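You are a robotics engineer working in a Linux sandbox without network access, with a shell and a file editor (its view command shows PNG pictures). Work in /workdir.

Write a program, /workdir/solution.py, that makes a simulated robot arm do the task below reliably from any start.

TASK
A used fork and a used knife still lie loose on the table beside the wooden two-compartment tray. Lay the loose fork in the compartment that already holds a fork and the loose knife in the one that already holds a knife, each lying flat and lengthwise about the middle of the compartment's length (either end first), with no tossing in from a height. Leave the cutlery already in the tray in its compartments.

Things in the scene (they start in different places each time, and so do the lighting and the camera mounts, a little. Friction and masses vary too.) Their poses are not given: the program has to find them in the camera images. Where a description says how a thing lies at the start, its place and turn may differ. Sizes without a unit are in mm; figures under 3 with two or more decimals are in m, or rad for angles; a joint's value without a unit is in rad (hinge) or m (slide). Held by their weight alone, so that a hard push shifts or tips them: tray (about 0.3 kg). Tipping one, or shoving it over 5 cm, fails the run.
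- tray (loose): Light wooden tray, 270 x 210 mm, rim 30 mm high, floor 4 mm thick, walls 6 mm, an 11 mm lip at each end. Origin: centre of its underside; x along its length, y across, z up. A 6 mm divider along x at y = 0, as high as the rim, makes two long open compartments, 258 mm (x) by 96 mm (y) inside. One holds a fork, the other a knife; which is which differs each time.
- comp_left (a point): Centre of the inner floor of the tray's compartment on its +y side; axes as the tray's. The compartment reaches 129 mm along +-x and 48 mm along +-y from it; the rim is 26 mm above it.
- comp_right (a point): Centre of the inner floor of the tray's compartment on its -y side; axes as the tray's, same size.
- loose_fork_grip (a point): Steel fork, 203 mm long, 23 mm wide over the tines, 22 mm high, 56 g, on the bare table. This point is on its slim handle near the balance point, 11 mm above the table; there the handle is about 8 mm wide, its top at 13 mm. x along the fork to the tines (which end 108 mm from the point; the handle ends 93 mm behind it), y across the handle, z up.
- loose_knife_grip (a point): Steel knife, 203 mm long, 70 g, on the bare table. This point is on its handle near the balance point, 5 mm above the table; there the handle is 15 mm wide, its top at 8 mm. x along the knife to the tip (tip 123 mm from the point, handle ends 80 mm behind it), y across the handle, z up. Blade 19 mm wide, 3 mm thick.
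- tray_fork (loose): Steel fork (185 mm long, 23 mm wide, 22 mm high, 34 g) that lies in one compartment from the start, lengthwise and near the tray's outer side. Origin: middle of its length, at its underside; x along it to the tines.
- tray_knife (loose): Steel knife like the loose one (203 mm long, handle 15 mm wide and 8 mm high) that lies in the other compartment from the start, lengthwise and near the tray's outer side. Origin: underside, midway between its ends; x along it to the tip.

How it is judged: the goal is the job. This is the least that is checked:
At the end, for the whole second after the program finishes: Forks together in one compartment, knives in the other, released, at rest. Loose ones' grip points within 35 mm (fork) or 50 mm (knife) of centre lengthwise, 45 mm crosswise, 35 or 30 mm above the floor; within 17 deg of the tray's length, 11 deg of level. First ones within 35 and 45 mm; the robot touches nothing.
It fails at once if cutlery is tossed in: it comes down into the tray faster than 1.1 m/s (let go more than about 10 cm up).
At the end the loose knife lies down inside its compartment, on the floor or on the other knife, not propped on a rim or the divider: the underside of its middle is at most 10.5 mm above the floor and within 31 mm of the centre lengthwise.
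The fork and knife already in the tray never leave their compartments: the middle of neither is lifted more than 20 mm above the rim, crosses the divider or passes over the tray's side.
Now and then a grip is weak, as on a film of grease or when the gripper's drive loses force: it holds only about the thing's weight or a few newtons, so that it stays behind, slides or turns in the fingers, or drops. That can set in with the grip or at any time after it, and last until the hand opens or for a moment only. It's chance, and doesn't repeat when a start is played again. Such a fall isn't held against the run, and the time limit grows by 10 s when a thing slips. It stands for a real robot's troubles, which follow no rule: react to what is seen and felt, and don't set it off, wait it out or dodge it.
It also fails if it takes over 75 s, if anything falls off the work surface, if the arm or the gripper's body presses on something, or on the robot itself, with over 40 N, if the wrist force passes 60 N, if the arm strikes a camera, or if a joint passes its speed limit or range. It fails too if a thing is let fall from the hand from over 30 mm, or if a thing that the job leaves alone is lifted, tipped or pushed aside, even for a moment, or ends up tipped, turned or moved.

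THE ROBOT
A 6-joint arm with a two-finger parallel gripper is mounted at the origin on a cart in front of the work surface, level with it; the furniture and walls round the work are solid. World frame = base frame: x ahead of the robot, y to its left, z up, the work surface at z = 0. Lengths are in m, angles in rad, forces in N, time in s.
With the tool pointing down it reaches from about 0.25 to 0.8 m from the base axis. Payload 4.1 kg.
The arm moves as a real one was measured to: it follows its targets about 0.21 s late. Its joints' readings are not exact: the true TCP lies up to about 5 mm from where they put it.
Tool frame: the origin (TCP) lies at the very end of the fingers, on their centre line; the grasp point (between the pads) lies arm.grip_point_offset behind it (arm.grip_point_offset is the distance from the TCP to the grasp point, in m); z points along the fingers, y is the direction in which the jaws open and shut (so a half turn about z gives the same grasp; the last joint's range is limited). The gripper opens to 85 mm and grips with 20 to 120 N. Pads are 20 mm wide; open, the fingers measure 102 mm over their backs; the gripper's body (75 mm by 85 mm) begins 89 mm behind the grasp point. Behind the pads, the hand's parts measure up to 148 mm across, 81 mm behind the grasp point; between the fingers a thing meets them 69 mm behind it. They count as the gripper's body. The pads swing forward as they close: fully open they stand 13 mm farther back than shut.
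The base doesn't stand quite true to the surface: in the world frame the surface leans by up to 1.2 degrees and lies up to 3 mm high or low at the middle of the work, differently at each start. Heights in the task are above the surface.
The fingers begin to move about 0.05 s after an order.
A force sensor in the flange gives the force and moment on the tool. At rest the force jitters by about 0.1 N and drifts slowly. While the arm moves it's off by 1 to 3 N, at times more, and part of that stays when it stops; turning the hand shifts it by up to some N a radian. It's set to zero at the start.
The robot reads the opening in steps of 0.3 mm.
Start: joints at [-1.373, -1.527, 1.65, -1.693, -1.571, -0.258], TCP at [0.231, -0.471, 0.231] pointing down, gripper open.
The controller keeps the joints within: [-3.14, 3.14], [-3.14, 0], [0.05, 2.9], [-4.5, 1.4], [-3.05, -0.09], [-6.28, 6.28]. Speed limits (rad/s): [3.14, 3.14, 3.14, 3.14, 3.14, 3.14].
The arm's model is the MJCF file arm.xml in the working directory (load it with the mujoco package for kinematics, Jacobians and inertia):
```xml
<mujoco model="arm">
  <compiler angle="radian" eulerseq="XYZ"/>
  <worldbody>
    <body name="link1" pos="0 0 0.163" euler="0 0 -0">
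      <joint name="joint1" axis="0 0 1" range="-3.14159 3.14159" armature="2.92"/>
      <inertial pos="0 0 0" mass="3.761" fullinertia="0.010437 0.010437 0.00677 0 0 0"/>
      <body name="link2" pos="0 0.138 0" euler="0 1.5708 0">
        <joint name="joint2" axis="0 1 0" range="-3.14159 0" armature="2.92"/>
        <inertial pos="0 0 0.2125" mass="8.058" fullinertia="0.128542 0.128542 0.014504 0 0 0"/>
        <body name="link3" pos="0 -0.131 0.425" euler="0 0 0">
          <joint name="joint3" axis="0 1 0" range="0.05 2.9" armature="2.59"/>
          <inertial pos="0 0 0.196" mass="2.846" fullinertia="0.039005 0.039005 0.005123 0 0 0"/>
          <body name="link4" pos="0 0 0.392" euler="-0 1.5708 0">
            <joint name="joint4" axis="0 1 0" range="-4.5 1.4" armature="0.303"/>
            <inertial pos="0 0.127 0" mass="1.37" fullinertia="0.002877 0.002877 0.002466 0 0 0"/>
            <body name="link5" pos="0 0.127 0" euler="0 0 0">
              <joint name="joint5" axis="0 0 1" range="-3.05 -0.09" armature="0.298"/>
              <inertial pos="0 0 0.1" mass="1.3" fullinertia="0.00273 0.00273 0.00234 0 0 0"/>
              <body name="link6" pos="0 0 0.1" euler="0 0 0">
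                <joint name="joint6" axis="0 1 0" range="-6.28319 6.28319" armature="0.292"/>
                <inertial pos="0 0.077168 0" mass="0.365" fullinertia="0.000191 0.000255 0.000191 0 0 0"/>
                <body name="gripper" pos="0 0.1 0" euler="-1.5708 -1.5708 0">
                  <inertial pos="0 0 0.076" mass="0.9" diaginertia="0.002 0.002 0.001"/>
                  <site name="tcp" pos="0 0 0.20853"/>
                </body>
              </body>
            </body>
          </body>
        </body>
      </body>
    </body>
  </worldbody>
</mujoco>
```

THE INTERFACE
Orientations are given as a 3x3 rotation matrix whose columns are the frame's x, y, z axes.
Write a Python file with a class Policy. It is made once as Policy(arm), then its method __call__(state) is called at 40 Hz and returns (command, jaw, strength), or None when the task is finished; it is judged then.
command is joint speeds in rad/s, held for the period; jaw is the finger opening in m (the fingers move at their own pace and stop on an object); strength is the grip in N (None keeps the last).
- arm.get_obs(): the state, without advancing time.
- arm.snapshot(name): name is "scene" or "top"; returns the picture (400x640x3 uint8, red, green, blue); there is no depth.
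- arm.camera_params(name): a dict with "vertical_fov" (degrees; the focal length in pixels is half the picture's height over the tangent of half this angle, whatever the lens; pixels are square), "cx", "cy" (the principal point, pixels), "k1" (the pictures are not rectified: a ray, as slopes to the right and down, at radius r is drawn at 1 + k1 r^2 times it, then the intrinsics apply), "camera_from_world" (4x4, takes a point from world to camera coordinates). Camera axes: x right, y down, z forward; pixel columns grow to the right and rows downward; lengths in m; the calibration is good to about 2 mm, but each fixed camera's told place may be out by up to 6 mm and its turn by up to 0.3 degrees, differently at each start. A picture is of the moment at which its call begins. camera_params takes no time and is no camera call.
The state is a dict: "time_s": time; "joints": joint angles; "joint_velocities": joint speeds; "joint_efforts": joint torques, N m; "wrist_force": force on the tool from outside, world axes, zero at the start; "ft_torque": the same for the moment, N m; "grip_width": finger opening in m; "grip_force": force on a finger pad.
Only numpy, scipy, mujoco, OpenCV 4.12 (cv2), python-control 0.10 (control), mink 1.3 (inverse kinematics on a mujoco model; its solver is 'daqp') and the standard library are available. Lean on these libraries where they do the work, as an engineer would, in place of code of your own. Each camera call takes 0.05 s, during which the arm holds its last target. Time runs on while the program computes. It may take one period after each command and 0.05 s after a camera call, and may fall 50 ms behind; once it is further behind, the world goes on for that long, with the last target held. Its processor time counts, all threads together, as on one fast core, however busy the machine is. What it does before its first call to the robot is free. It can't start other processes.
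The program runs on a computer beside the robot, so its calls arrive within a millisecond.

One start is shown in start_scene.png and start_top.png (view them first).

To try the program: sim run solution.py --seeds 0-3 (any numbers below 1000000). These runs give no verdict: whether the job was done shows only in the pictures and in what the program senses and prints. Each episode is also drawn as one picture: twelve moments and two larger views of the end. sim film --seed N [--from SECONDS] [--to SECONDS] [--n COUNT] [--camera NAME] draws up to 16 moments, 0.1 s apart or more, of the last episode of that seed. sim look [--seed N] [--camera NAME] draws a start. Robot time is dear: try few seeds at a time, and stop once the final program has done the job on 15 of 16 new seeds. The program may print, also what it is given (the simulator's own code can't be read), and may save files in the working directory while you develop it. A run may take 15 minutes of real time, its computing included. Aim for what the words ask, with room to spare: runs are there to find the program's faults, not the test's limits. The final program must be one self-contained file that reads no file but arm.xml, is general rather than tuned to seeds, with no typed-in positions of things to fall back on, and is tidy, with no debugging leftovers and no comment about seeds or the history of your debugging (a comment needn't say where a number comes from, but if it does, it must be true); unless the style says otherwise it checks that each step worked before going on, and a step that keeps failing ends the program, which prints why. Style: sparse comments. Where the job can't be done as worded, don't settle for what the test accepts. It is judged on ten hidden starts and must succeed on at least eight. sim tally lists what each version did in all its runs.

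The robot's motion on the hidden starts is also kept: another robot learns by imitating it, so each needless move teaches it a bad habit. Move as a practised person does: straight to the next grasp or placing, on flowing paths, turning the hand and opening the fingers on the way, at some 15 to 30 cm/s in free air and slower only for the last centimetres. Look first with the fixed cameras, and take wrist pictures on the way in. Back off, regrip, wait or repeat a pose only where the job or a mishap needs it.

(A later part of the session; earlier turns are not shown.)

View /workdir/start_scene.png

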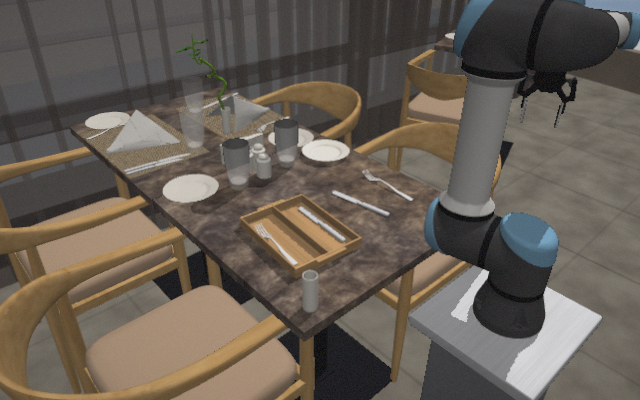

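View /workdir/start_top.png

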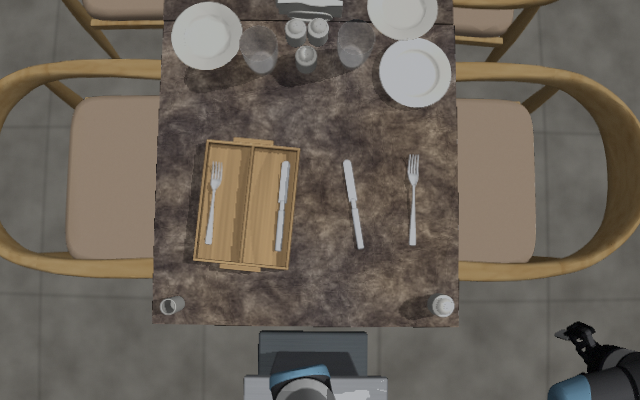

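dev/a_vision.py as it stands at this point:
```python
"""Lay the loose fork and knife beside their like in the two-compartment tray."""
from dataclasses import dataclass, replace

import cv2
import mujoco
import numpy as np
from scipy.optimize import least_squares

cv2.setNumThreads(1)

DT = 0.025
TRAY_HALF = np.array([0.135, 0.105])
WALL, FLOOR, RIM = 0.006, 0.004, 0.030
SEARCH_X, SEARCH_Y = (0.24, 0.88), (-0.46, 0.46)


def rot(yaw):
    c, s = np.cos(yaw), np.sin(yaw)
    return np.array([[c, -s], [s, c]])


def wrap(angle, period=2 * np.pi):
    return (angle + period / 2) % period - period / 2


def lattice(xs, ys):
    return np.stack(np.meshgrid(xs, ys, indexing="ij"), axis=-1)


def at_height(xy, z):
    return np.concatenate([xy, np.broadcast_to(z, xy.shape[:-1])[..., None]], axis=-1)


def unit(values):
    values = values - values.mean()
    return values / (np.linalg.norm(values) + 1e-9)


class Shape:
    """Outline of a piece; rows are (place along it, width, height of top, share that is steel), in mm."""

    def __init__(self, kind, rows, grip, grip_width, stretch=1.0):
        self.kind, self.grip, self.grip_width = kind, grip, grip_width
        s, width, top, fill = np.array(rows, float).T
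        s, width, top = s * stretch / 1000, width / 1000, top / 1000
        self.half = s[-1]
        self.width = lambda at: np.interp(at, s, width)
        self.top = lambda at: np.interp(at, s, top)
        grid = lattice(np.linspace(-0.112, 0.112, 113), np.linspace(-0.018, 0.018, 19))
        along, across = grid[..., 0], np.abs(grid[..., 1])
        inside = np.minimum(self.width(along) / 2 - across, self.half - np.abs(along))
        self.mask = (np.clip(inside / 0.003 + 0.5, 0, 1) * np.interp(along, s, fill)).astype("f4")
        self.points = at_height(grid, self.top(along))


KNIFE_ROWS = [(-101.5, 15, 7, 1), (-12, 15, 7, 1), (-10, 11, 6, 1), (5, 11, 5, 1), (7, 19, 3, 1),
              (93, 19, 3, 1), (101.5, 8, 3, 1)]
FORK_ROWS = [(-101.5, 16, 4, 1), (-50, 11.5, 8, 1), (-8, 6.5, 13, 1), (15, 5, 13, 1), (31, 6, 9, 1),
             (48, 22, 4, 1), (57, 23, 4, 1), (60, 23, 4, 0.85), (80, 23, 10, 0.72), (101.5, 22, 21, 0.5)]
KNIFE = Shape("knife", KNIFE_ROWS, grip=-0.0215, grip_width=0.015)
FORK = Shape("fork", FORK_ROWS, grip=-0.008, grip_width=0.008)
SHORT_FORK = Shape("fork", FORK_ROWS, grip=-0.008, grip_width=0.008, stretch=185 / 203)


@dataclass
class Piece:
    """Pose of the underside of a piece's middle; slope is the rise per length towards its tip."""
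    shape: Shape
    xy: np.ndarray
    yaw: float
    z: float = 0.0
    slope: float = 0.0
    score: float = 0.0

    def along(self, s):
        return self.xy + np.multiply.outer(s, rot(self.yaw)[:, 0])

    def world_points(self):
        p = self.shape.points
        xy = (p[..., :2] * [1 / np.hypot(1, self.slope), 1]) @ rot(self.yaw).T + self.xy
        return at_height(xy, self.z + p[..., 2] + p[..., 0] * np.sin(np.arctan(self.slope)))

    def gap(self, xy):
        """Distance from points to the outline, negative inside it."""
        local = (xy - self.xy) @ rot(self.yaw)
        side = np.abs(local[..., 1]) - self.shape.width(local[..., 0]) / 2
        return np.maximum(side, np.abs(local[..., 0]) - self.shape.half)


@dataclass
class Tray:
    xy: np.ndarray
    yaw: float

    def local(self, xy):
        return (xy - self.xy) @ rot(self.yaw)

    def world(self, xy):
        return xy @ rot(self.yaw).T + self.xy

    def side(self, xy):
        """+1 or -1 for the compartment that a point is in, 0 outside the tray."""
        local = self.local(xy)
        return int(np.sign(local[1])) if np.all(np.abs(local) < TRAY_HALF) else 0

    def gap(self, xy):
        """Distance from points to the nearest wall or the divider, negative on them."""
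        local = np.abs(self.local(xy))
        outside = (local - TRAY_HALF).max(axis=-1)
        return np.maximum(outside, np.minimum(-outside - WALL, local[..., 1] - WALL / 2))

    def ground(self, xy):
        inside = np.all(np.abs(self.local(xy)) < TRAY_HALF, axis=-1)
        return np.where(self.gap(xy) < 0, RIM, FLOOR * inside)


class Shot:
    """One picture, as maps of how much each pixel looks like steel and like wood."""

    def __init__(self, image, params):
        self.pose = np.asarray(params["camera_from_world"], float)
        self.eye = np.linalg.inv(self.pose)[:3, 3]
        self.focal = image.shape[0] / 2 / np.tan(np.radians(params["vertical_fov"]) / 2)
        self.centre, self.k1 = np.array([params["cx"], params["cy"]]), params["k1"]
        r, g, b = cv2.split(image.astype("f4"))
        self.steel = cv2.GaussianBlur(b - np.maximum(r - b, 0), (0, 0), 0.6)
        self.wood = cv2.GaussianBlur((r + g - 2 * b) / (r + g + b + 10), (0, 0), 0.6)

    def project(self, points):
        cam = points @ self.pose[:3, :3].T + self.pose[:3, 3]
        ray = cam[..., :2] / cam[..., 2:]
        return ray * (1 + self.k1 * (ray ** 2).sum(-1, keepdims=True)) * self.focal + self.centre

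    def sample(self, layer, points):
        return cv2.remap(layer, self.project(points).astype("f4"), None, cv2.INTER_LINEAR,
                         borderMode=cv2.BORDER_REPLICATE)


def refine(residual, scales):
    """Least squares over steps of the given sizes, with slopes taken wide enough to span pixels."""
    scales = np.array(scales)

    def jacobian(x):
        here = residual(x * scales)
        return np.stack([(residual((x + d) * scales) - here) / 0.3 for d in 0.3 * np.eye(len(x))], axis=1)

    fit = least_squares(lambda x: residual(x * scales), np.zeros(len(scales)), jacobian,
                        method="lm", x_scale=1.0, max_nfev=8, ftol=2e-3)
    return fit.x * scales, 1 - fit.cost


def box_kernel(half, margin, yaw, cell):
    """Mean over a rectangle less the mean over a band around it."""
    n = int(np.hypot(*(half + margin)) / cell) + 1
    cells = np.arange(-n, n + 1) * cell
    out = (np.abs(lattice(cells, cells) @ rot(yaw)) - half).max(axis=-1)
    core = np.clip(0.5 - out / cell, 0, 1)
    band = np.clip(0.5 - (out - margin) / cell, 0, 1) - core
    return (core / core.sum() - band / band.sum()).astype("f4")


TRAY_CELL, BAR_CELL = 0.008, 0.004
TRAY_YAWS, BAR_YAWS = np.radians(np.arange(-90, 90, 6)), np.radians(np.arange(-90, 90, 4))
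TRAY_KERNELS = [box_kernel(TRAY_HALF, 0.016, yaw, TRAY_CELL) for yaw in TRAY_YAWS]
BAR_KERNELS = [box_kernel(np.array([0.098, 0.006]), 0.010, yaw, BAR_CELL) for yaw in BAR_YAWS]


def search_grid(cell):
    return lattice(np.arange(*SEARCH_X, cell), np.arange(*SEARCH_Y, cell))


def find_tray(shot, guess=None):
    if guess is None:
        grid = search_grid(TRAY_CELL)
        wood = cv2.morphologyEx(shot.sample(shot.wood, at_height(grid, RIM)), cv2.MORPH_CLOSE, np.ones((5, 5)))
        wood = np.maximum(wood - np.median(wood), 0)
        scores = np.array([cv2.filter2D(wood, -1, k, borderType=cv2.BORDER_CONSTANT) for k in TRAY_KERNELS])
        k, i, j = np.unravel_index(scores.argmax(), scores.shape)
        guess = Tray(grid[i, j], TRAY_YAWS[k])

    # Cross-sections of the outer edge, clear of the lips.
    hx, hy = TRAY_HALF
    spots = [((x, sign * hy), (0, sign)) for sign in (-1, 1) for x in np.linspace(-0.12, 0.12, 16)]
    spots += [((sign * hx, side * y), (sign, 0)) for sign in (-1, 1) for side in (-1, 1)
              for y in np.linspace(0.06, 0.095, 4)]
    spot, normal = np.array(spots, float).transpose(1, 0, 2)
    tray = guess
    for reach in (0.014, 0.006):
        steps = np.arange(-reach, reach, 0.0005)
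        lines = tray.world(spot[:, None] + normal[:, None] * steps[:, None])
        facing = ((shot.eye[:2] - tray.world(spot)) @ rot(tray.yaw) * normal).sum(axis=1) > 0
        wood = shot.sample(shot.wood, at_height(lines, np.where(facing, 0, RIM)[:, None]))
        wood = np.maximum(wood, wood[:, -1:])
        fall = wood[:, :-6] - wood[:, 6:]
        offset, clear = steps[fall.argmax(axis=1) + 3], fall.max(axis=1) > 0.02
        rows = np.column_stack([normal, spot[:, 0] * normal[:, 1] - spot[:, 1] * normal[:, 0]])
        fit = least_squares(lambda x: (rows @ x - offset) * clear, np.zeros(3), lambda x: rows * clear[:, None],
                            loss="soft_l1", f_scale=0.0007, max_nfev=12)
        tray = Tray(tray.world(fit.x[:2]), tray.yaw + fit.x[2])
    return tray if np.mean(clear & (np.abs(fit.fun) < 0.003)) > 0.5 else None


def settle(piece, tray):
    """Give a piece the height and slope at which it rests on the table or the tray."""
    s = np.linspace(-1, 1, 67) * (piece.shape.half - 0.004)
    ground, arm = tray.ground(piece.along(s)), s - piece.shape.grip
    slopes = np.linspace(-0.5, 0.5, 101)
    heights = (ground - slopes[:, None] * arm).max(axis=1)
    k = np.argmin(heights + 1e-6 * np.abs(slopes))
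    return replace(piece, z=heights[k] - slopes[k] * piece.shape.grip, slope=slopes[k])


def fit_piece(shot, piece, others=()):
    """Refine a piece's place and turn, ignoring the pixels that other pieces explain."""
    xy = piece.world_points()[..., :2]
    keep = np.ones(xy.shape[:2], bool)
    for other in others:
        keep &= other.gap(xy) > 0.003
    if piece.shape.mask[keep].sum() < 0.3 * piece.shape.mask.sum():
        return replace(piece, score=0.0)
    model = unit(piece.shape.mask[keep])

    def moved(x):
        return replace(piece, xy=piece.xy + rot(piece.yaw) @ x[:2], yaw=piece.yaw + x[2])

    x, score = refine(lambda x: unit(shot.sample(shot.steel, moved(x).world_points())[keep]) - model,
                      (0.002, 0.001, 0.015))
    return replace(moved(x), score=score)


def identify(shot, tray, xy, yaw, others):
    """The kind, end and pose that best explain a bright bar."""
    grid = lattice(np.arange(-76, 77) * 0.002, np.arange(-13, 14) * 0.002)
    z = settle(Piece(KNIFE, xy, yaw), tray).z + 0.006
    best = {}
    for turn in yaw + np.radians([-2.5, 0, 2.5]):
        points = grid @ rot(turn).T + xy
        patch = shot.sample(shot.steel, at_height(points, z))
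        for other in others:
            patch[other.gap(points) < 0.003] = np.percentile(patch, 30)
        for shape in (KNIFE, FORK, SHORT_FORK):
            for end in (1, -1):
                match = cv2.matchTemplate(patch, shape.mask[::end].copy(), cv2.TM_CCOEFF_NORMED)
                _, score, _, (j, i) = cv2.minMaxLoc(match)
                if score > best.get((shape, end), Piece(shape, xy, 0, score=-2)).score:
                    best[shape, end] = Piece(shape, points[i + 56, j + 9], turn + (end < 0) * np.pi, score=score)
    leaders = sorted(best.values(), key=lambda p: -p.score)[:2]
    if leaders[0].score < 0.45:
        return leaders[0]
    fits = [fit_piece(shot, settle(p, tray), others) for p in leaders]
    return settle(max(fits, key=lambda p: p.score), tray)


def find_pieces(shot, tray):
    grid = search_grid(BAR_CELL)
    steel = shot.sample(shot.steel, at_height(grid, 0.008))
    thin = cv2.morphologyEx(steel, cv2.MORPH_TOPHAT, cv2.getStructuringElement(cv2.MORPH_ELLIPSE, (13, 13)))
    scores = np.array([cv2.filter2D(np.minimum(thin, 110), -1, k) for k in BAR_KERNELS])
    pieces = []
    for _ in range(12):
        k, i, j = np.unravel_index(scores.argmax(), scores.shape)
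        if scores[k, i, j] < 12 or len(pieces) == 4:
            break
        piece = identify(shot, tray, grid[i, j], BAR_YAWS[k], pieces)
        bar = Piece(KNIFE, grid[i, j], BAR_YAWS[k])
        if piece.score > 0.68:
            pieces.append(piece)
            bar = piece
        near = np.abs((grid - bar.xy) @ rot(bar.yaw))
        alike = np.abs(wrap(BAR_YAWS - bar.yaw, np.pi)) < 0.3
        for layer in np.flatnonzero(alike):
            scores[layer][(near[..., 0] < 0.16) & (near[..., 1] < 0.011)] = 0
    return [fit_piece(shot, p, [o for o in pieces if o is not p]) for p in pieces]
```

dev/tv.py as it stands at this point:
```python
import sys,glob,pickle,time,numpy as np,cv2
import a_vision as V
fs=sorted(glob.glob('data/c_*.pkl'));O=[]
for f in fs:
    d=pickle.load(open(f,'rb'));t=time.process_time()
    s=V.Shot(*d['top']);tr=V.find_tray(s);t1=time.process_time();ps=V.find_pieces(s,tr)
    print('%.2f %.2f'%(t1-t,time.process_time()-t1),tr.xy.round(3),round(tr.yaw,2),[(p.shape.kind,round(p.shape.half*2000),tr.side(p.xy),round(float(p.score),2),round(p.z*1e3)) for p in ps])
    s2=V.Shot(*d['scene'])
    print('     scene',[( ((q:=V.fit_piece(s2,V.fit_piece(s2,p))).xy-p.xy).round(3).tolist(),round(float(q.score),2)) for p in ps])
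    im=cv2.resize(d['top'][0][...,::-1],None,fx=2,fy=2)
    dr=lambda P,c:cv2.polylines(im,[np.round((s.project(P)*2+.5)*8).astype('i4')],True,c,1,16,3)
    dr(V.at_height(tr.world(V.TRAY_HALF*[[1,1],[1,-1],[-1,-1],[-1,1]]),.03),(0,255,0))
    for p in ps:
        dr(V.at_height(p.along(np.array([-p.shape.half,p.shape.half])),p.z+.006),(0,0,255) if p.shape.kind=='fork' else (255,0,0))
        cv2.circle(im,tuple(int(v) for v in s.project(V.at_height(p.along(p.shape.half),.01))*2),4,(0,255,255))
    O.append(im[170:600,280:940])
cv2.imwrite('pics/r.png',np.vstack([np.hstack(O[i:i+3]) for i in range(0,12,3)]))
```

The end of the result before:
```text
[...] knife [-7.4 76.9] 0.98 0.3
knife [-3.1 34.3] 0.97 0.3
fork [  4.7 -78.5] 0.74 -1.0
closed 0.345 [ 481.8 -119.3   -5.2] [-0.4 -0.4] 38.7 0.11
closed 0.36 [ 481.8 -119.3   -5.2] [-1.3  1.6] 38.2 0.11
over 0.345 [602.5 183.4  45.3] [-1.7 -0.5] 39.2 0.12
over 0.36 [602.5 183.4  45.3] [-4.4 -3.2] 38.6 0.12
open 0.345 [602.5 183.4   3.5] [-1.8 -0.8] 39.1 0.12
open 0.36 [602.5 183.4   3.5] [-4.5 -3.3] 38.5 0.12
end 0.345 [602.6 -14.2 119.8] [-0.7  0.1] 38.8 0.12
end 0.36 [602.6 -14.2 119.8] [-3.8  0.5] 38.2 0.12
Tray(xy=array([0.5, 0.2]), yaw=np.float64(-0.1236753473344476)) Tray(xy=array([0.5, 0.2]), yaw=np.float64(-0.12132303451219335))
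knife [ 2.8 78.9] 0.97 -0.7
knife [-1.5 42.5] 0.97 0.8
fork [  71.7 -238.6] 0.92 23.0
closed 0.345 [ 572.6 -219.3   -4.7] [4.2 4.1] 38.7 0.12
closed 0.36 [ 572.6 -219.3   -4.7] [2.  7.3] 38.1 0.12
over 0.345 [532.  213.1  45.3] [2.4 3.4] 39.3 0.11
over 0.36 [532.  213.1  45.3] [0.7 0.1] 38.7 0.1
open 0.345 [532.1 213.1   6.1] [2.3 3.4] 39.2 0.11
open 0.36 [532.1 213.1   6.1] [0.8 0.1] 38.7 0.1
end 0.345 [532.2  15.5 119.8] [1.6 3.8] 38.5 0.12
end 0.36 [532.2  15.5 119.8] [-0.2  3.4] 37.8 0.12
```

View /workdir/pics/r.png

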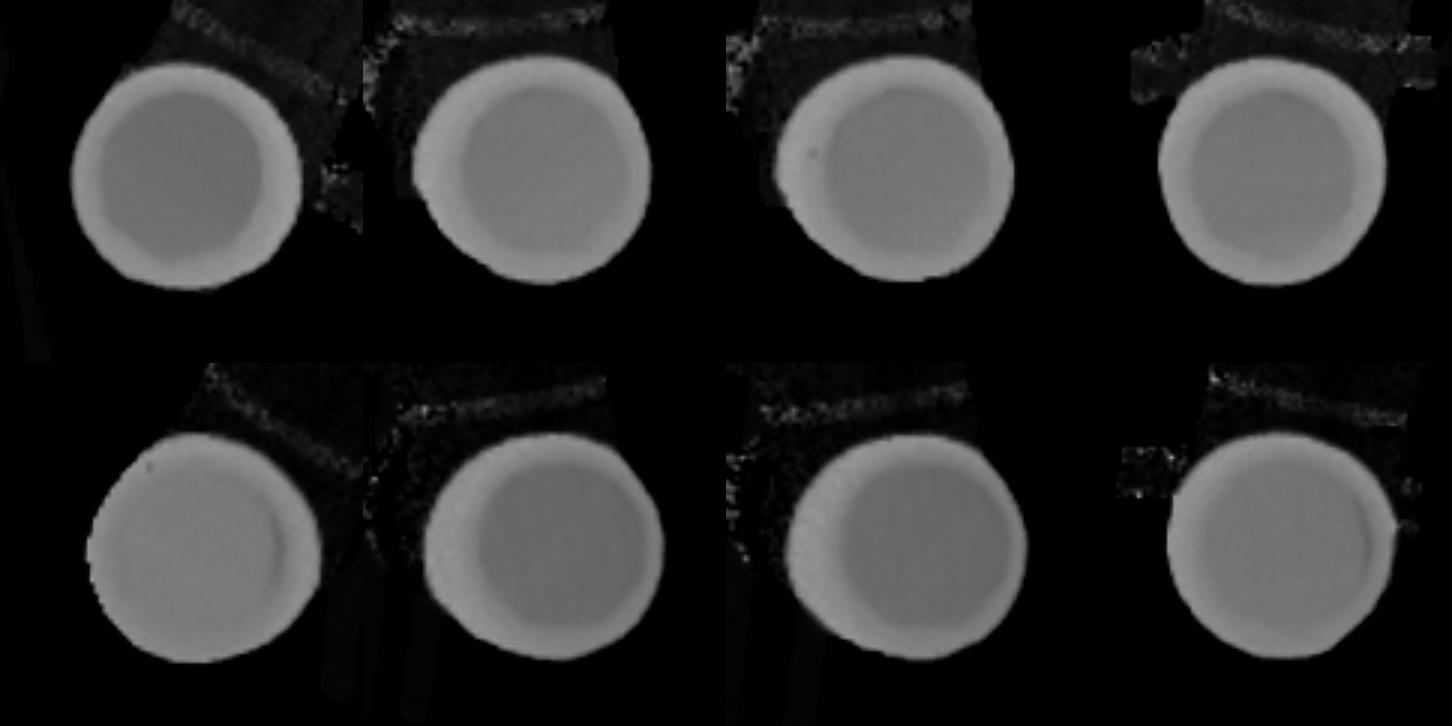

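```bash
cd /workdir; python - <<'E'
p='dev/a_vision.py';s=open(p).read()
s=s.replace("from scipy.optimize import least_squares\n","from scipy.ndimage import gaussian_filter1d\nfrom scipy.optimize import least_squares\n")
s=s.replace('''SEARCH_X, SEARCH_Y = (0.24, 0.88), (-0.46, 0.46)
''','''SEARCH_X, SEARCH_Y = (0.24, 0.88), (-0.46, 0.46)
CAP_HEIGHT, CAP_RADIUS = 0.343, 0.039  # the round blue cap on the wrist, above the TCP
PAD_HALF, FINGER = 0.011, 0.0085
SERVO_POLE = np.exp(-DT / 0.082)  # the arm follows its target through two such poles
FREE_SPEED, TOUCH_SPEED, ACCELERATION, TURN_SPEED = 0.28, 0.012, 0.8, 1.8
CARRY_HEIGHT = 0.085
GRIP_FORCE, TOUCH_FORCE, BUMP_FORCE = 40.0, 3.0, 10.0
MAX_TRIES = 4


class Mishap(Exception):
    """A step went wrong in a way that a fresh look and another try may mend."""


class GiveUp(Exception):
    pass
''')
s=s.replace('''def lattice(''','''def ease(u):
    u = np.clip(u, 0, 1)
    return u * u * (3 - 2 * u)


def lattice(''')
s=s.replace('''        r, g, b = cv2.split(image.astype("f4"))
        self.steel = cv2.GaussianBlur(b - np.maximum(r - b, 0), (0, 0), 0.6)
        self.wood = cv2.GaussianBlur((r + g - 2 * b) / (r + g + b + 10), (0, 0), 0.6)
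''','''        r, g, b = cv2.split(cv2.GaussianBlur(image.astype("f4"), (0, 0), 0.6))
        self.wood = (r + g - 2 * b) / (r + g + b + 10)
        self.steel = 100 * np.log(b + 20) - 400 * self.wood
''')
s=s.replace('''def settle(''','''def find_cap(shot, tcp):
    """Where the camera puts the wrist, less where the joints put it."""
    grid = lattice(*[np.arange(-60, 61) * 0.001] * 2)
    blue = shot.sample(shot.wood, at_height(grid + tcp[:2], tcp[2] + CAP_HEIGHT)) < -0.09
    labels = cv2.connectedComponents(cv2.morphologyEx(blue.astype("u1"), cv2.MORPH_OPEN, np.ones((7, 7))))[1]
    disc = grid[labels == labels[60, 60]]
    if not labels[60, 60] or abs(np.sqrt(len(disc) / np.pi) * 0.001 - CAP_RADIUS) > 0.002:
        return None
    return disc.mean(axis=0)


def settle(''')
s=s.replace("np.minimum(thin, 110)","np.minimum(thin, 110)")
open(p,'w').write(s)
E
cat > dev/b_motion.py <<'E'


def finger_points(opening):
    """Corners and edge midpoints of both fingertips, about the TCP."""
    across = opening / 2 + np.array([0, FINGER])
    return lattice(np.linspace(-PAD_HALF, PAD_HALF, 3), np.r_[-across, across]).reshape(-1, 2)


def choose_grasp(piece, tray, others):
    """Place along the piece and finger opening that leave most room, near the balance point."""
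    best = None
    for s in piece.shape.grip + np.arange(-8, 3) * 0.005:
        under = piece.z + piece.slope * s
        for play in (0.015, 0.012, 0.009, 0.006, 0.004):
            opening = piece.shape.width(s) + 2 * play
            tips = finger_points(opening) @ rot(piece.yaw).T + piece.along(s)
            span = lattice([-PAD_HALF, 0, PAD_HALF], np.linspace(-1, 1, 15) * (opening / 2 + FINGER))
            span = span @ rot(piece.yaw).T + piece.along(s)
            gaps = [other.gap(span).min() for other in others if other.z + 0.02 > under]
            room = min([play, tray.gap(span if under < RIM - 0.002 else tips).min(), *gaps])
            merit = room - 0.1 * abs(s - piece.shape.grip)
            if best is None or merit > best[0]:
                best = merit, s, opening, room
    return best[1:]


def choose_lane(piece, s, tray, resident):
    """Pose beside the resident piece with most room for piece and fingers, and that room."""
    shape = piece.shape
    along = np.linspace(-shape.half, shape.half, 21)
    outline = np.concatenate([np.column_stack([along, side * shape.width(along) / 2]) for side in (-1, 1)])
    fingers = finger_points(shape.width(s) + 0.003) + [s, 0]
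    middles = tray.world(lattice([0.0], tray.side(resident.xy) * np.arange(0.016, 0.087, 0.001))[0])
    best = None
    for skew in np.radians(np.arange(-8, 9, 2)):
        yaw = piece.yaw + wrap(tray.yaw - piece.yaw, np.pi) + skew
        body, tips = (middles[:, None] + points @ rot(yaw).T for points in (outline, fingers))
        wall = np.minimum(tray.gap(body).min(axis=1) + 0.002, tray.gap(tips).min(axis=1))
        beside = np.minimum(resident.gap(body).min(axis=1), resident.gap(tips).min(axis=1))
        cost = (np.maximum(0.018 - wall, 0) ** 2 + 40 * np.maximum(0.008 - wall, 0) ** 2
                + np.maximum(0.014 - beside, 0) ** 2 + (0.04 * skew) ** 2)
        k = cost.argmin()
        if best is None or cost[k] < best[0]:
            best = cost[k], Piece(shape, middles[k], yaw, FLOOR), beside[k]
    return best[1:]


def lies_home(piece, tray, resident):
    local = tray.local(piece.xy)
    ends = tray.local(piece.along(np.array([-1, 1]) * (piece.shape.half - 0.003)))
    side = tray.side(resident.xy)
    return (np.all(np.abs(ends) < TRAY_HALF - WALL) and np.all(side * ends[:, 1] > WALL / 2)
            and abs(wrap(piece.yaw - tray.yaw, np.pi)) < np.radians(14) and abs(local[0]) < 0.024)


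def plan_path(start, end, height, creep=0.0):
    """Poses (x, y, z, yaw), one per period: up, across and down in one curve, ending `creep` at touch speed."""
    a, b = start[:3], end[:3]
    over_a = np.r_[a[:2], max(a[2], height)]
    over_b = np.r_[b[:2], max(b[2], height + 0.3 * (over_a[2] - height))]
    across = (over_b - over_a) * min(0.5, 0.1 / max(np.linalg.norm(over_b - over_a), 1e-6))
    leave = np.r_[a[:2], max(a[2], height - 0.05)]
    arrive = np.r_[b[:2], max(b[2], height - 0.04)]
    u = np.linspace(0, 1, 40)[:, None]
    points = np.vstack([a, (1 - u) ** 2 * leave + 2 * u * (1 - u) * over_a + u ** 2 * (over_a + across),
                        (1 - u) ** 2 * (over_b - across) + 2 * u * (1 - u) * over_b + u ** 2 * arrive, b])
    knots = np.r_[0, np.cumsum(np.linalg.norm(np.diff(points, axis=0), axis=1) + 1e-9)]
    s, ds = np.linspace(0, knots[-1], int(knots[-1] / 0.001) + 5, retstep=True)
    xyz = np.column_stack([np.interp(s, knots, column) for column in points.T])
    yaw = start[3] + (end[3] - start[3]) * ease((s - knots[1]) / (knots[-2] - knots[1]))

    bend = np.linalg.norm(np.gradient(np.gradient(gaussian_filter1d(xyz, 3, axis=0, mode="nearest"), ds, axis=0),
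                                      ds, axis=0), axis=1)
    bend[:12] = bend[-12:] = 0
    speed = np.minimum.reduce([np.full_like(s, FREE_SPEED), np.sqrt(1.2 * ACCELERATION / (bend + 1e-6)),
                               TURN_SPEED / (np.abs(np.gradient(yaw, ds)) + 1e-6),
                               np.sqrt(2 * ACCELERATION * np.minimum(s, s[-1] - s))])
    if creep:
        speed = np.minimum(speed, TOUCH_SPEED + np.maximum(s[-1] - creep - s, 0) / 0.14)
    gain = 2 * ACCELERATION * s
    speed = np.sqrt(np.maximum(0, np.minimum(np.minimum.accumulate(speed ** 2 - gain) + gain,
                                             np.minimum.accumulate((speed ** 2 + gain)[::-1])[::-1] - gain)))
    times = np.r_[0, np.cumsum(2 * ds / (speed[1:] + speed[:-1] + 1e-9))]
    ticks = np.arange(-2 * DT, times[-1] + 3 * DT, DT)
    poses = np.column_stack([np.interp(ticks, times, column) for column in (*xyz.T, yaw)])
    return gaussian_filter1d(poses, 1.5, axis=0, mode="nearest")


class Surface:
    """The table as a plane in the arm's own coordinates, learnt from touches."""

    def __init__(self):
        self.plane, self.cov = np.zeros(3), np.diag([0.003, 0.011, 0.011]) ** 2

    @staticmethod
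    def row(xy):
        return np.array([1, xy[0] - np.mean(SEARCH_X), xy[1]])

    def height(self, xy):
        return self.row(xy) @ self.plane

    def doubt(self, xy):
        return 2.5 * np.sqrt(self.row(xy) @ self.cov @ self.row(xy)) + 0.001

    def learn(self, xy, z):
        row, error = self.row(xy), z - self.height(xy)
        if abs(error) < self.doubt(xy) + 0.002:
            gain = self.cov @ row / (row @ self.cov @ row + 0.001 ** 2)
            self.plane, self.cov = self.plane + gain * error, self.cov - np.outer(gain, row @ self.cov)


class Hand:
    """Turns downward-pointing poses into joint speeds, leading them so as to cancel the arm's lag."""

    def __init__(self):
        self.model = mujoco.MjModel.from_xml_path("arm.xml")
        self.data = mujoco.MjData(self.model)

    def start(self, joints):
        self.target = np.array(joints, float)
        point, axes = self.forward(joints)
        self.recent = [np.r_[point, np.arctan2(axes[1, 0], axes[0, 0])]] * 3

    @property
    def pose(self):
        return self.recent[-1]

    def forward(self, joints):
        self.data.qpos[:] = joints
        mujoco.mj_kinematics(self.model, self.data)
        return self.data.site_xpos[0].copy(), self.data.site_xmat[0].reshape(3, 3).copy()

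    def inverse(self, pose):
        c, s = np.cos(pose[3]), np.sin(pose[3])
        goal = np.array([[c, s, 0], [s, -c, 0], [0, 0, -1]])
        joints, jac = self.target, np.zeros((6, 6))
        for _ in range(3):
            point, axes = self.forward(joints)
            mujoco.mj_comPos(self.model, self.data)
            mujoco.mj_jacSite(self.model, self.data, jac[:3], jac[3:], 0)
            error = np.r_[pose[:3] - point, 0.5 * np.cross(axes.T, goal.T).sum(axis=0)]
            joints = joints + jac.T @ np.linalg.solve(jac @ jac.T + 1e-4 * np.eye(6), error)
        return np.clip(joints, *self.model.jnt_range.T)

    def advance(self, pose):
        self.recent = self.recent[1:] + [np.array(pose)]

    def command(self, pose):
        self.advance(pose)
        older, old, new = self.recent
        lead = (new - 2 * SERVO_POLE * old + SERVO_POLE ** 2 * older) / (1 - SERVO_POLE) ** 2
        speeds = (self.inverse(lead) - self.target) / DT
        speeds /= max(1, np.abs(speeds).max() / 2.8)
        self.target = self.target + speeds * DT
        return speeds

    def nearest_yaw(self, xy, yaw):
        """Of the two equal grasps, the one that turns the wrist least on the way to xy."""
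        x, y, _, now = self.pose
        swing = now + np.arctan2(xy[1], xy[0]) - np.arctan2(y, x)
        yaw = swing + wrap(yaw - swing, np.pi)
        return yaw if abs(yaw) < 3.0 else yaw - np.copysign(np.pi, yaw)


def pad_setback(opening):
    """How far the fingertips stand behind the TCP at this opening."""
    return 0.0572 - np.sqrt(0.0575 ** 2 - (opening / 2 - 0.0057) ** 2)


class Policy:
    def __init__(self, arm):
        self.arm, self.hand, self.surface = arm, Hand(), Surface()
        self.jaw = 0.085
        self.offset = np.zeros(2)  # top camera's coordinates less the arm's
        self.held_width = None
        self.forces = []
        self.tray, self.residents, self.loose = None, {}, {}
        self.steps = self.job()

    def __call__(self, state):
        self.state = state
        self.forces = self.forces[-9:] + [np.array(state["wrist_force"])]
        try:
            return next(self.steps), self.jaw, GRIP_FORCE
        except StopIteration:
            print("Done: both pieces lie in their compartments.")
        except GiveUp as reason:
            print(f"Stopped: {reason}")
        return None

    def job(self):
        self.hand.start(self.state["joints"])
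        self.first_look()
        tries = dict.fromkeys(self.loose, 0)
        todo, laid = self.misplaced(), None
        while todo:
            kind = todo.pop(0)
            tries[kind] += 1
            if tries[kind] > MAX_TRIES:
                raise GiveUp(f"the {kind} is not in place after {MAX_TRIES} tries")
            try:
                s = yield from self.pick(kind, laid)
                yield from self.place(kind, s)
                laid = kind
                if not todo:
                    yield from self.rise(0.11)
                    self.check_laid(kind)
            except Mishap as mishap:
                print(f"{self.state['time_s']:.1f} s: {mishap}")
                yield from self.look_again()
                todo, laid = self.misplaced(), None

    # Seeing

    def shot(self, name):
        return Shot(self.arm.snapshot(name), self.arm.camera_params(name))

    def tcp(self):
        return self.hand.forward(self.arm.get_obs()["joints"])[0]

    def first_look(self):
        for _ in range(3):
            top = self.shot("top")
            self.tray = find_tray(top)
            pieces = find_pieces(top, self.tray) if self.tray else []
            self.residents = {p.shape.kind: p for p in pieces if self.tray.side(p.xy)}
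            self.loose = {p.shape.kind: p for p in pieces if not self.tray.side(p.xy)}
            if len(self.residents) == len(self.loose) == 2:
                break
        else:
            raise GiveUp("cannot find the tray with a fork and a knife in it and another of each beside it")
        self.loose["fork"].shape = FORK

    def look_again(self):
        """Draw the arm back out of the top camera's view and find everything anew."""
        missing = "the tray"
        for swing in (0.0, -0.8):
            x, y, _, yaw = self.hand.pose
            bearing = np.clip(np.arctan2(y, x) + swing, -1.2, 0.6)
            spot = 0.31 * rot(bearing)[:, 0]
            yield from self.follow(plan_path(self.hand.pose, np.r_[spot, 0.21, yaw], 0.16))
            top = self.shot("top")
            tray = find_tray(top, self.tray) or find_tray(top)
            if tray is None:
                continue
            self.tray, pieces, missing = tray, find_pieces(top, tray), None
            for kind, resident in self.residents.items():
                pair = sorted((p for p in pieces if p.shape.kind == kind), key=lambda p: p.distance(resident))
                if len(pair) == 2:
                    self.residents[kind] = pair[0]
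                    self.loose[kind] = replace(pair[1], shape=self.loose[kind].shape)
                else:
                    missing = f"the {kind}"
            if not missing:
                return
        raise GiveUp(f"cannot find {missing} any more")

    def misplaced(self):
        kinds = [k for k, p in self.loose.items() if not lies_home(p, self.tray, self.residents[k])]
        # One that lies on the tray may be in the other's way.
        return sorted(kinds, key=lambda k: (not self.tray.side(self.loose[k].xy),
                                            np.linalg.norm(self.loose[k].xy - self.hand.pose[:2])))

    def check_laid(self, kind):
        """Confirm in the scene camera that the piece lies where it was put, measured from its neighbour."""
        scene, resident, lane = self.shot("scene"), self.residents[kind], self.loose[kind]
        neighbour = fit_piece(scene, replace(resident, xy=resident.xy + self.scene_shift))
        shift = self.scene_shift
        seen = fit_piece(scene, replace(lane, xy=lane.xy + shift), [neighbour])
        seen = replace(seen, xy=seen.xy - shift)
        if seen.score < 0.6 or seen.distance(lane) > 0.015:
            raise Mishap(f"the {kind} is not seen where it was laid")

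    def align(self):
        """Measure the camera's offset from the arm on the wrist; returns the change to the path."""
        tcp = self.tcp()
        offset = find_cap(self.shot("top"), tcp)
        if offset is None:
            return np.zeros(2)
        change, self.offset = self.offset - offset, offset
        return change

    # Moving

    def push(self):
        """Sudden change of the wrist force."""
        return self.forces[-1] - np.median(self.forces[:7], axis=0)

    def follow(self, path, touch=False, on_the_way=None):
        """Run along a path; with touch, align on the way in and return the TCP's height at first contact."""
        path, i = path.copy(), 0
        to_go = np.linalg.norm(path[:, :2] - path[-1, :2], axis=1)
        align_at = int(np.argmax(to_go < 0.025)) if touch else -1
        check_at = max(align_at - 8, 0) if on_the_way else -1
        while i < len(path):
            if self.held_width and self.state["grip_width"] < 0.001:
                self.held_width = None
                yield from self.brake()
                raise Mishap("the piece slipped out of the fingers")
            creeping = touch and i > align_at and np.linalg.norm(path[i] - path[i - 1]) < 0.04 * DT
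            if touch and i > align_at and self.push()[2] > (TOUCH_FORCE if creeping else BUMP_FORCE):
                return self.tcp()[2]
            if i in (align_at, check_at):
                if i == align_at:
                    path[i:, :2] += np.outer(ease(np.arange(len(path) - i) / 14), self.align())
                else:
                    try:
                        on_the_way()
                    except Mishap:
                        yield from self.brake()
                        raise
                for pose in path[i:i + 2]:  # the camera call took two periods
                    self.hand.advance(pose)
                i += 2
            yield self.hand.command(path[i])
            i += 1
        return None

    def brake(self):
        step = self.hand.recent[-1] - self.hand.recent[-2]
        for share in ease(np.linspace(1, 0, 8)):
            yield self.hand.command(self.hand.pose + share * step)

    def shift_to(self, z, periods):
        start = self.hand.pose
        for share in ease(np.arange(1, periods + 1) / periods):
            yield self.hand.command(start + [0, 0, share * (z - start[2]), 0])

    def rise(self, z):
        yield from self.follow(plan_path(self.hand.pose, np.r_[self.hand.pose[:2], z, self.hand.pose[3]], z))

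    def lower(self, xy, yaw, top, bottom, on_the_way=None):
        """Go over xy (camera coordinates) and down, feeling for contact between the heights top and bottom."""
        table, doubt = self.surface.height(xy), self.surface.doubt(xy)
        end = np.r_[xy - self.offset, table + bottom, yaw]
        path = plan_path(self.hand.pose, end, table + max(CARRY_HEIGHT, top + 0.06), top + doubt - bottom)
        return (yield from self.follow(path, True, on_the_way))

    def work_fingers(self, jaw):
        """Stand still until the fingers have stopped."""
        self.jaw, widths = jaw, []
        while len(widths) < 40 and (len(widths) < 5 or abs(widths[-1] - widths[-2]) > 0.0005):
            yield self.hand.command(self.hand.pose)
            widths.append(self.state["grip_width"])

    def pick(self, kind, laid):
        piece = self.loose[kind]
        others = [p for p in (*self.residents.values(), *self.loose.values()) if p is not piece]
        s, opening, room = choose_grasp(piece, self.tray, others)
        xy, setback = piece.along(s), pad_setback(opening)
        ground, under = FLOOR * abs(self.tray.side(xy)), piece.z + piece.slope * s
        raised = under - ground > 0.008
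        top = under if room > 0.005 and not raised else RIM
        bottom = under - 0.006 if raised else ground - self.surface.doubt(xy) - 0.004
        self.jaw = opening
        z = yield from self.lower(xy, self.hand.nearest_yaw(xy, piece.yaw), top - setback, bottom - setback,
                                  laid and (lambda: self.check_laid(laid)))
        if z is not None:
            if not raised:
                self.surface.learn(xy, z + setback - ground)
            yield from self.shift_to(z + setback + 0.0012, 4)
        elif not raised:
            raise Mishap(f"felt no surface under the {kind}")
        yield from self.work_fingers(0.0)
        width = self.state["grip_width"]
        if not 0.001 < width < piece.shape.width(s) + 0.002:
            yield from self.work_fingers(opening)
            raise Mishap(f"the fingers closed to {width * 1000:.0f} mm, which is not the {kind}")
        self.held_width = width
        return s

    def place(self, kind, s):
        piece, resident = self.loose[kind], self.residents[kind]
        lane, beside = choose_lane(piece, s, self.tray, resident)
        xy = lane.along(s)
        top = FLOOR + (0 if beside > 0.004 else resident.shape.top(resident.shape.grip))
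        z = yield from self.lower(xy, self.hand.pose[3] + lane.yaw - piece.yaw, top,
                                  FLOOR - self.surface.doubt(xy) - 0.004)
        if z is None:
            raise GiveUp("felt no floor in the tray")
        if beside > 0.004:
            self.surface.learn(xy, z - FLOOR)
        yield from self.shift_to(z + 0.0008, 3)
        self.held_width = None
        yield from self.work_fingers(piece.shape.width(s) + 0.007)
        self.loose[kind] = lane
E
python - <<'E'
p='/workdir/dev/a_vision.py';s=open(p).read()
s=s.replace('''    def gap(self, xy):
        """Distance from points to the outline''','''    def distance(self, other):
        """The larger of the distances between the two pieces' like ends."""
        ends = np.array([-0.1, 0.1])
        return np.linalg.norm(self.along(ends) - other.along(ends), axis=1).max()

    def gap(self, xy):
        """Distance from points to the outline''')
s=s.replace('''def find_pieces(''','''def find_shift(shot, pieces):
    """The shift that carries pieces found in another camera onto this picture."""
    shifts = lattice(*[np.arange(-0.024, 0.025, 0.006)] * 2).reshape(-1, 2)
    clouds = [(p.world_points()[::4], unit(p.shape.mask[::4])) for p in pieces]
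    scores = [sum(np.vdot(unit(shot.sample(shot.steel, points + np.r_[shift, 0])), mask) for points, mask in clouds)
              for shift in shifts]
    shift = shifts[np.argmax(scores)]
    return np.mean([fit_piece(shot, replace(p, xy=p.xy + shift)).xy - p.xy for p in pieces], axis=0)


def find_pieces(''')
open(p,'w').write(s)
p='/workdir/dev/b_motion.py';s=open(p).read()
s=s.replace('''        self.loose["fork"].shape = FORK
''','''        self.loose["fork"].shape = FORK
        self.scene_shift = find_shift(self.shot("scene"), list(self.residents.values()))
''')
open(p,'w').write(s)
E
cat > dev/c_log.py <<'E'

import pickle as _pk, time as _tm
_P=Policy
class Policy(_P):
    def __init__(s,arm):
        super().__init__(arm);s.L=[];s.pics=[];s.ev=[];s.extra=[]
    def shot(s,name):
        st=s.arm.get_obs();im=s.arm.snapshot(name);pr=s.arm.camera_params(name)
        s.pics.append((st['time_s'],name,im,pr,s.hand.forward(st['joints'])[0],s.tray,{k:(v.shape.kind,v.xy,v.yaw) for k,v in s.loose.items()}));return Shot(im,pr)
    def align(s):
        r=super().align();print('  offset',(s.offset*1e3).round(1));return r
    def lower(s,xy,yaw,top,bottom,o=None):
        h,d=s.surface.height(xy),s.surface.doubt(xy)
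        z=yield from super().lower(xy,yaw,top,bottom,o)
        print('  t=%.2f xy'%s.state['time_s'],xy.round(3),'top %.1f doubt %.1f'%((h+top)*1e3,d*1e3),'z',z and round(z*1e3,1),'w %.1f'%(s.state['grip_width']*1e3));return z
    def __call__(s,st):
        r=super().__call__(st)
        s.L.append((st,s.hand.pose.copy(),s.hand.forward(st['joints'])[0],s.jaw,r and r[0]))
        if r is None:
            pics=[p[:5]+(p[5] and (p[5].xy,p[5].yaw),p[6]) for p in s.pics]
            n='/workdir/data/r_%d.pkl'%(_tm.time_ns()//10**6%10**8);print(n)
            _pk.dump((s.L,pics),open(n,'wb'))
        return r
_cl=choose_lane
def choose_lane(p,s,t,r):
    l,b=_cl(p,s,t,r);print('  lane',p.shape.kind,(t.local(l.xy)*1e3).round(1),np.degrees(wrap(l.yaw-t.yaw,np.pi)).round(),'beside %.1f'%(b*1e3));return l,b
_fp=fit_piece
def fit_piece(sh,p,o=()):
    r=_fp(sh,p,o)
    if sh.eye[2]<1.1:print('  scenefit',p.shape.kind,round(float(r.score),2),((r.xy-p.xy)@rot(p.yaw)*1e3).round(1),np.degrees(r.yaw-p.yaw).round(1))
    return r
E
cat > dev/build.sh <<'E'
cd /workdir; cat dev/a_vision.py dev/b_motion.py > solution.py; cat solution.py dev/c_log.py > dev/logged.py
E
sh dev/build.sh; OMP_NUM_THREADS=1 python dev/tv.py | grep -v scene
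cat > dev/mock.py <<'E'
import sys,glob,pickle,numpy as np,time
sys.path.insert(0,'.')
import solution as S
np.set_printoptions(linewidth=200,precision=3,suppress=True)
for f in sorted(glob.glob('data/c_*.pkl')):
    d=pickle.load(open(f,'rb'));s=S.Shot(*d['top']);tr=S.find_tray(s);ps=S.find_pieces(s,tr)
    res={p.shape.kind:p for p in ps if tr.side(p.xy)}
    t=time.process_time();sh=S.find_shift(S.Shot(*d['scene']),list(res.values()));print('shift',sh,round(time.process_time()-t,3))
    for p in ps:
        if not tr.side(p.xy):
            t=time.process_time();g=S.choose_grasp(p,tr,[o for o in ps if o is not p]);t1=time.process_time();l,b=S.choose_lane(p,g[0],tr,res[p.shape.kind])
            print('  ',p.shape.kind,np.array(g),tr.local(l.xy),np.degrees(S.wrap(l.yaw-tr.yaw,np.pi)).round(),round(b,4),round(t1-t,3),round(time.process_time()-t1,3))
for a,b,h,c in(([.231,-.471,.231,-1.1],[.5,-.2,-.01,0],.085,.02),([.5,-.2,0,1.5],[.55,.2,0,0],.085,.02),([.5,-.2,0,0],[.5,-.2,.11,0],.11,0),([.5,.2,0,0],[.3,.1,.21,0],.16,0)):
    P=S.plan_path(np.array(a),np.array(b),h,c);v=np.linalg.norm(np.diff(P[:,:3],axis=0),axis=1)*40
    print(len(P)/40,(v[::2]*100).round().astype(int),P[0]-a,P[-1]-b,np.abs(np.diff(P[:,3])).max()*40)
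E
OMP_NUM_THREADS=1 python dev/mock.py
```

```text
0.04 0.20 [0.569 0.209] 0.13 [('knife', 203, 1, 0.98, 4), ('knife', 203, 0, 0.96, 0), ('fork', 203, 0, 0.96, 0), ('fork', 185, -1, 0.98, 4)]
0.04 0.19 [0.549 0.175] -0.12 [('knife', 203, 1, 0.95, 4), ('knife', 203, 0, 0.97, 0), ('fork', 185, -1, 0.97, 4), ('fork', 203, 0, 0.96, 0)]
0.03 0.20 [0.582 0.147] 0.03 [('knife', 203, 0, 0.97, 0), ('knife', 203, 1, 0.98, 4), ('fork', 203, 0, 0.95, 0), ('fork', 185, -1, 0.98, 4)]
0.03 0.18 [0.541 0.229] -0.15 [('knife', 203, 1, 0.98, 4), ('knife', 203, 0, 0.97, 0), ('fork', 185, -1, 0.97, 4), ('fork', 203, 0, 0.96, 0)]
0.03 0.19 [0.552 0.111] -0.07 [('knife', 203, -1, 0.98, 4), ('knife', 203, 0, 0.97, 0), ('fork', 203, 0, 0.95, 0), ('fork', 185, 1, 0.97, 4)]
0.03 0.18 [0.629 0.101] -0.13 [('knife', 203, 1, 0.98, 4), ('knife', 203, 0, 0.97, 0), ('fork', 185, -1, 0.98, 4), ('fork', 203, 0, 0.95, 0)]
0.03 0.19 [0.572 0.216] -0.08 [('knife', 203, 1, 0.98, 4), ('knife', 203, 0, 0.98, 0), ('fork', 203, 0, 0.96, 0), ('fork', 185, -1, 0.98, 4)]
0.03 0.19 [0.569 0.169] -0.04 [('knife', 203, -1, 0.98, 4), ('knife', 203, 0, 0.97, 0), ('fork', 203, 0, 0.97, 0), ('fork', 185, 1, 0.97, 4)]
0.03 0.20 [0.559 0.169] 0.08 [('knife', 203, -1, 0.98, 4), ('knife', 203, 0, 0.97, 0), ('fork', 185, 1, 0.97, 4), ('fork', 203, 0, 0.94, 0)]
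0.03 0.19 [0.559 0.242] 0.08 [('knife', 203, -1, 0.96, 4), ('knife', 203, 0, 0.98, 0), ('fork', 185, 1, 0.93, 4), ('fork', 203, 0, 0.94, 0)]
0.03 0.18 [0.523 0.183] -0.14 [('knife', 203, -1, 0.98, 4), ('fork', 185, 1, 0.92, 4), ('knife', 203, 0, 0.97, 0), ('fork', 203, 0, 0.96, 0)]
0.03 0.21 [0.619 0.227] -0.11 [('knife', 203, 0, 0.98, 0), ('knife', 203, 1, 0.98, 4), ('fork', 185, -1, 0.97, 4), ('fork', 203, 0, 0.94, 0)]
shift [-0.    -0.001] 0.027
   knife [-0.021  0.045  0.015] [0.    0.073] 0.0 0.0019 0.006 0.003
   fork [-0.008  0.036  0.015] [-0.    -0.038] 2.0 -0.0029 0.006 0.003
shift [-0.011  0.008] 0.029
   knife [-0.021  0.045  0.015] [-0.     0.039] 0.0 0.015 0.007 0.004
   fork [-0.008  0.036  0.015] [-0.    -0.035] 0.0 0.02 0.007 0.004
shift [0.007 0.006] 0.023
   knife [-0.021  0.045  0.015] [-0.     0.037] 0.0 0.0129 0.007 0.003
   fork [-0.008  0.036  0.015] [ 0.    -0.035] 0.0 0.0228 0.006 0.003
shift [-0.011 -0.005] 0.022
   knife [-0.021  0.045  0.015] [-0.     0.029] 0.0 0.0027 0.006 0.003
   fork [-0.008  0.036  0.015] [-0.    -0.075] 4.0 0.0032 0.006 0.003
shift [0.01  0.001] 0.026
   knife [-0.021  0.045  0.015] [ 0.   -0.04] -6.0 -0.0041 0.007 0.003
   fork [-0.008  0.036  0.015] [-0.     0.076] 0.0 0.0056 0.007 0.004
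shift [ 0.008 -0.001] 0.024
   knife [-0.011  0.044  0.014] [0.    0.038] 0.0 0.0138 0.007 0.003
   fork [-0.008  0.036  0.015] [ 0.    -0.035] 0.0 0.0195 0.007 0.003
shift [-0.004 -0.   ] 0.024
   knife [-0.021  0.045  0.015] [-0.     0.038] 0.0 0.0137 0.007 0.003
   fork [-0.008  0.036  0.015] [ 0.    -0.035] 0.0 0.0195 0.007 0.003
shift [0.01  0.001] 0.022
   knife [-0.021  0.045  0.015] [-0.    -0.038] 0.0 0.0132 0.007 0.004
   fork [-0.008  0.036  0.015] [0.    0.057] -4.0 -0.0021 0.006 0.003
shift [ 0.009 -0.002] 0.021
   knife [-0.021  0.045  0.015] [-0.    -0.038] 0.0 0.0133 0.006 0.003
   fork [-0.008  0.036  0.015] [0.    0.029] 4.0 0.0073 0.006 0.003
shift [-0.012  0.004] 0.021
   knife [-0.021  0.045  0.015] [ 0.    -0.028] -4.0 0.005 0.006 0.003
   fork [-0.008  0.036  0.015] [0.    0.058] 2.0 -0.0035 0.006 0.003
shift [-0.001  0.007] 0.023
   knife [-0.021  0.045  0.015] [-0.    -0.038] 0.0 0.0128 0.006 0.003
   fork [-0.008  0.036  0.015] [0.    0.035] 0.0 0.0186 0.006 0.003
shift [ 0.007 -0.003] 0.022
   knife [-0.021  0.045  0.015] [0.    0.036] 0.0 0.0121 0.006 0.003
   fork [-0.008  0.036  0.015] [-0.    -0.072] 4.0 0.0059 0.006 0.003
4.125 [ 0  2  5  9 13 17 21 25 27 28 28 28 28 28 28 28 28 28 28 28 28 28 28 28 28 28 28 28 28 28 28 28 28 28 28 27 25 21 17 13 10  7  5  3  2  2  1  1  1  1  1  1  1  1  1  1  1  1  1  1  1  1  1  1  1  1
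  1  1  1  1  1  1  1  1  1  1  1  1  1  1  0  0] [ 0.  0. -0.  0.] [0. 0. 0. 0.] 1.0142553554222067
4.3 [ 0  2  5  9 13 17 20 21 19 19 21 24 27 28 28 28 28 28 28 28 28 28 28 28 28 28 28 28 28 28 28 28 28 28 28 28 27 24 20 17 16 16 14 11  8  5  4  3  2  1  1  1  1  1  1  1  1  1  1  1  1  1  1  1  1  1
  1  1  1  1  1  1  1  1  1  1  1  1  1  1  1  1  1  1  0  0] [0. 0. 0. 0.] [0. 0. 0. 0.] 1.4112165521821751
0.875 [ 0  2  5  9 13 17 21 25 27 26 22 18 14 10  6  3  1] [0. 0. 0. 0.] [ 0.  0. -0.  0.] 0.0
1.85 [ 0  2  5  9 13 17 21 25 27 28 28 27 24 22 21 23 26 28 28 28 28 28 28 28 28 28 28 28 27 24 20 16 12  8  4  1  0] [0. 0. 0. 0.] [ 0.  0. -0.  0.] 0.0
```

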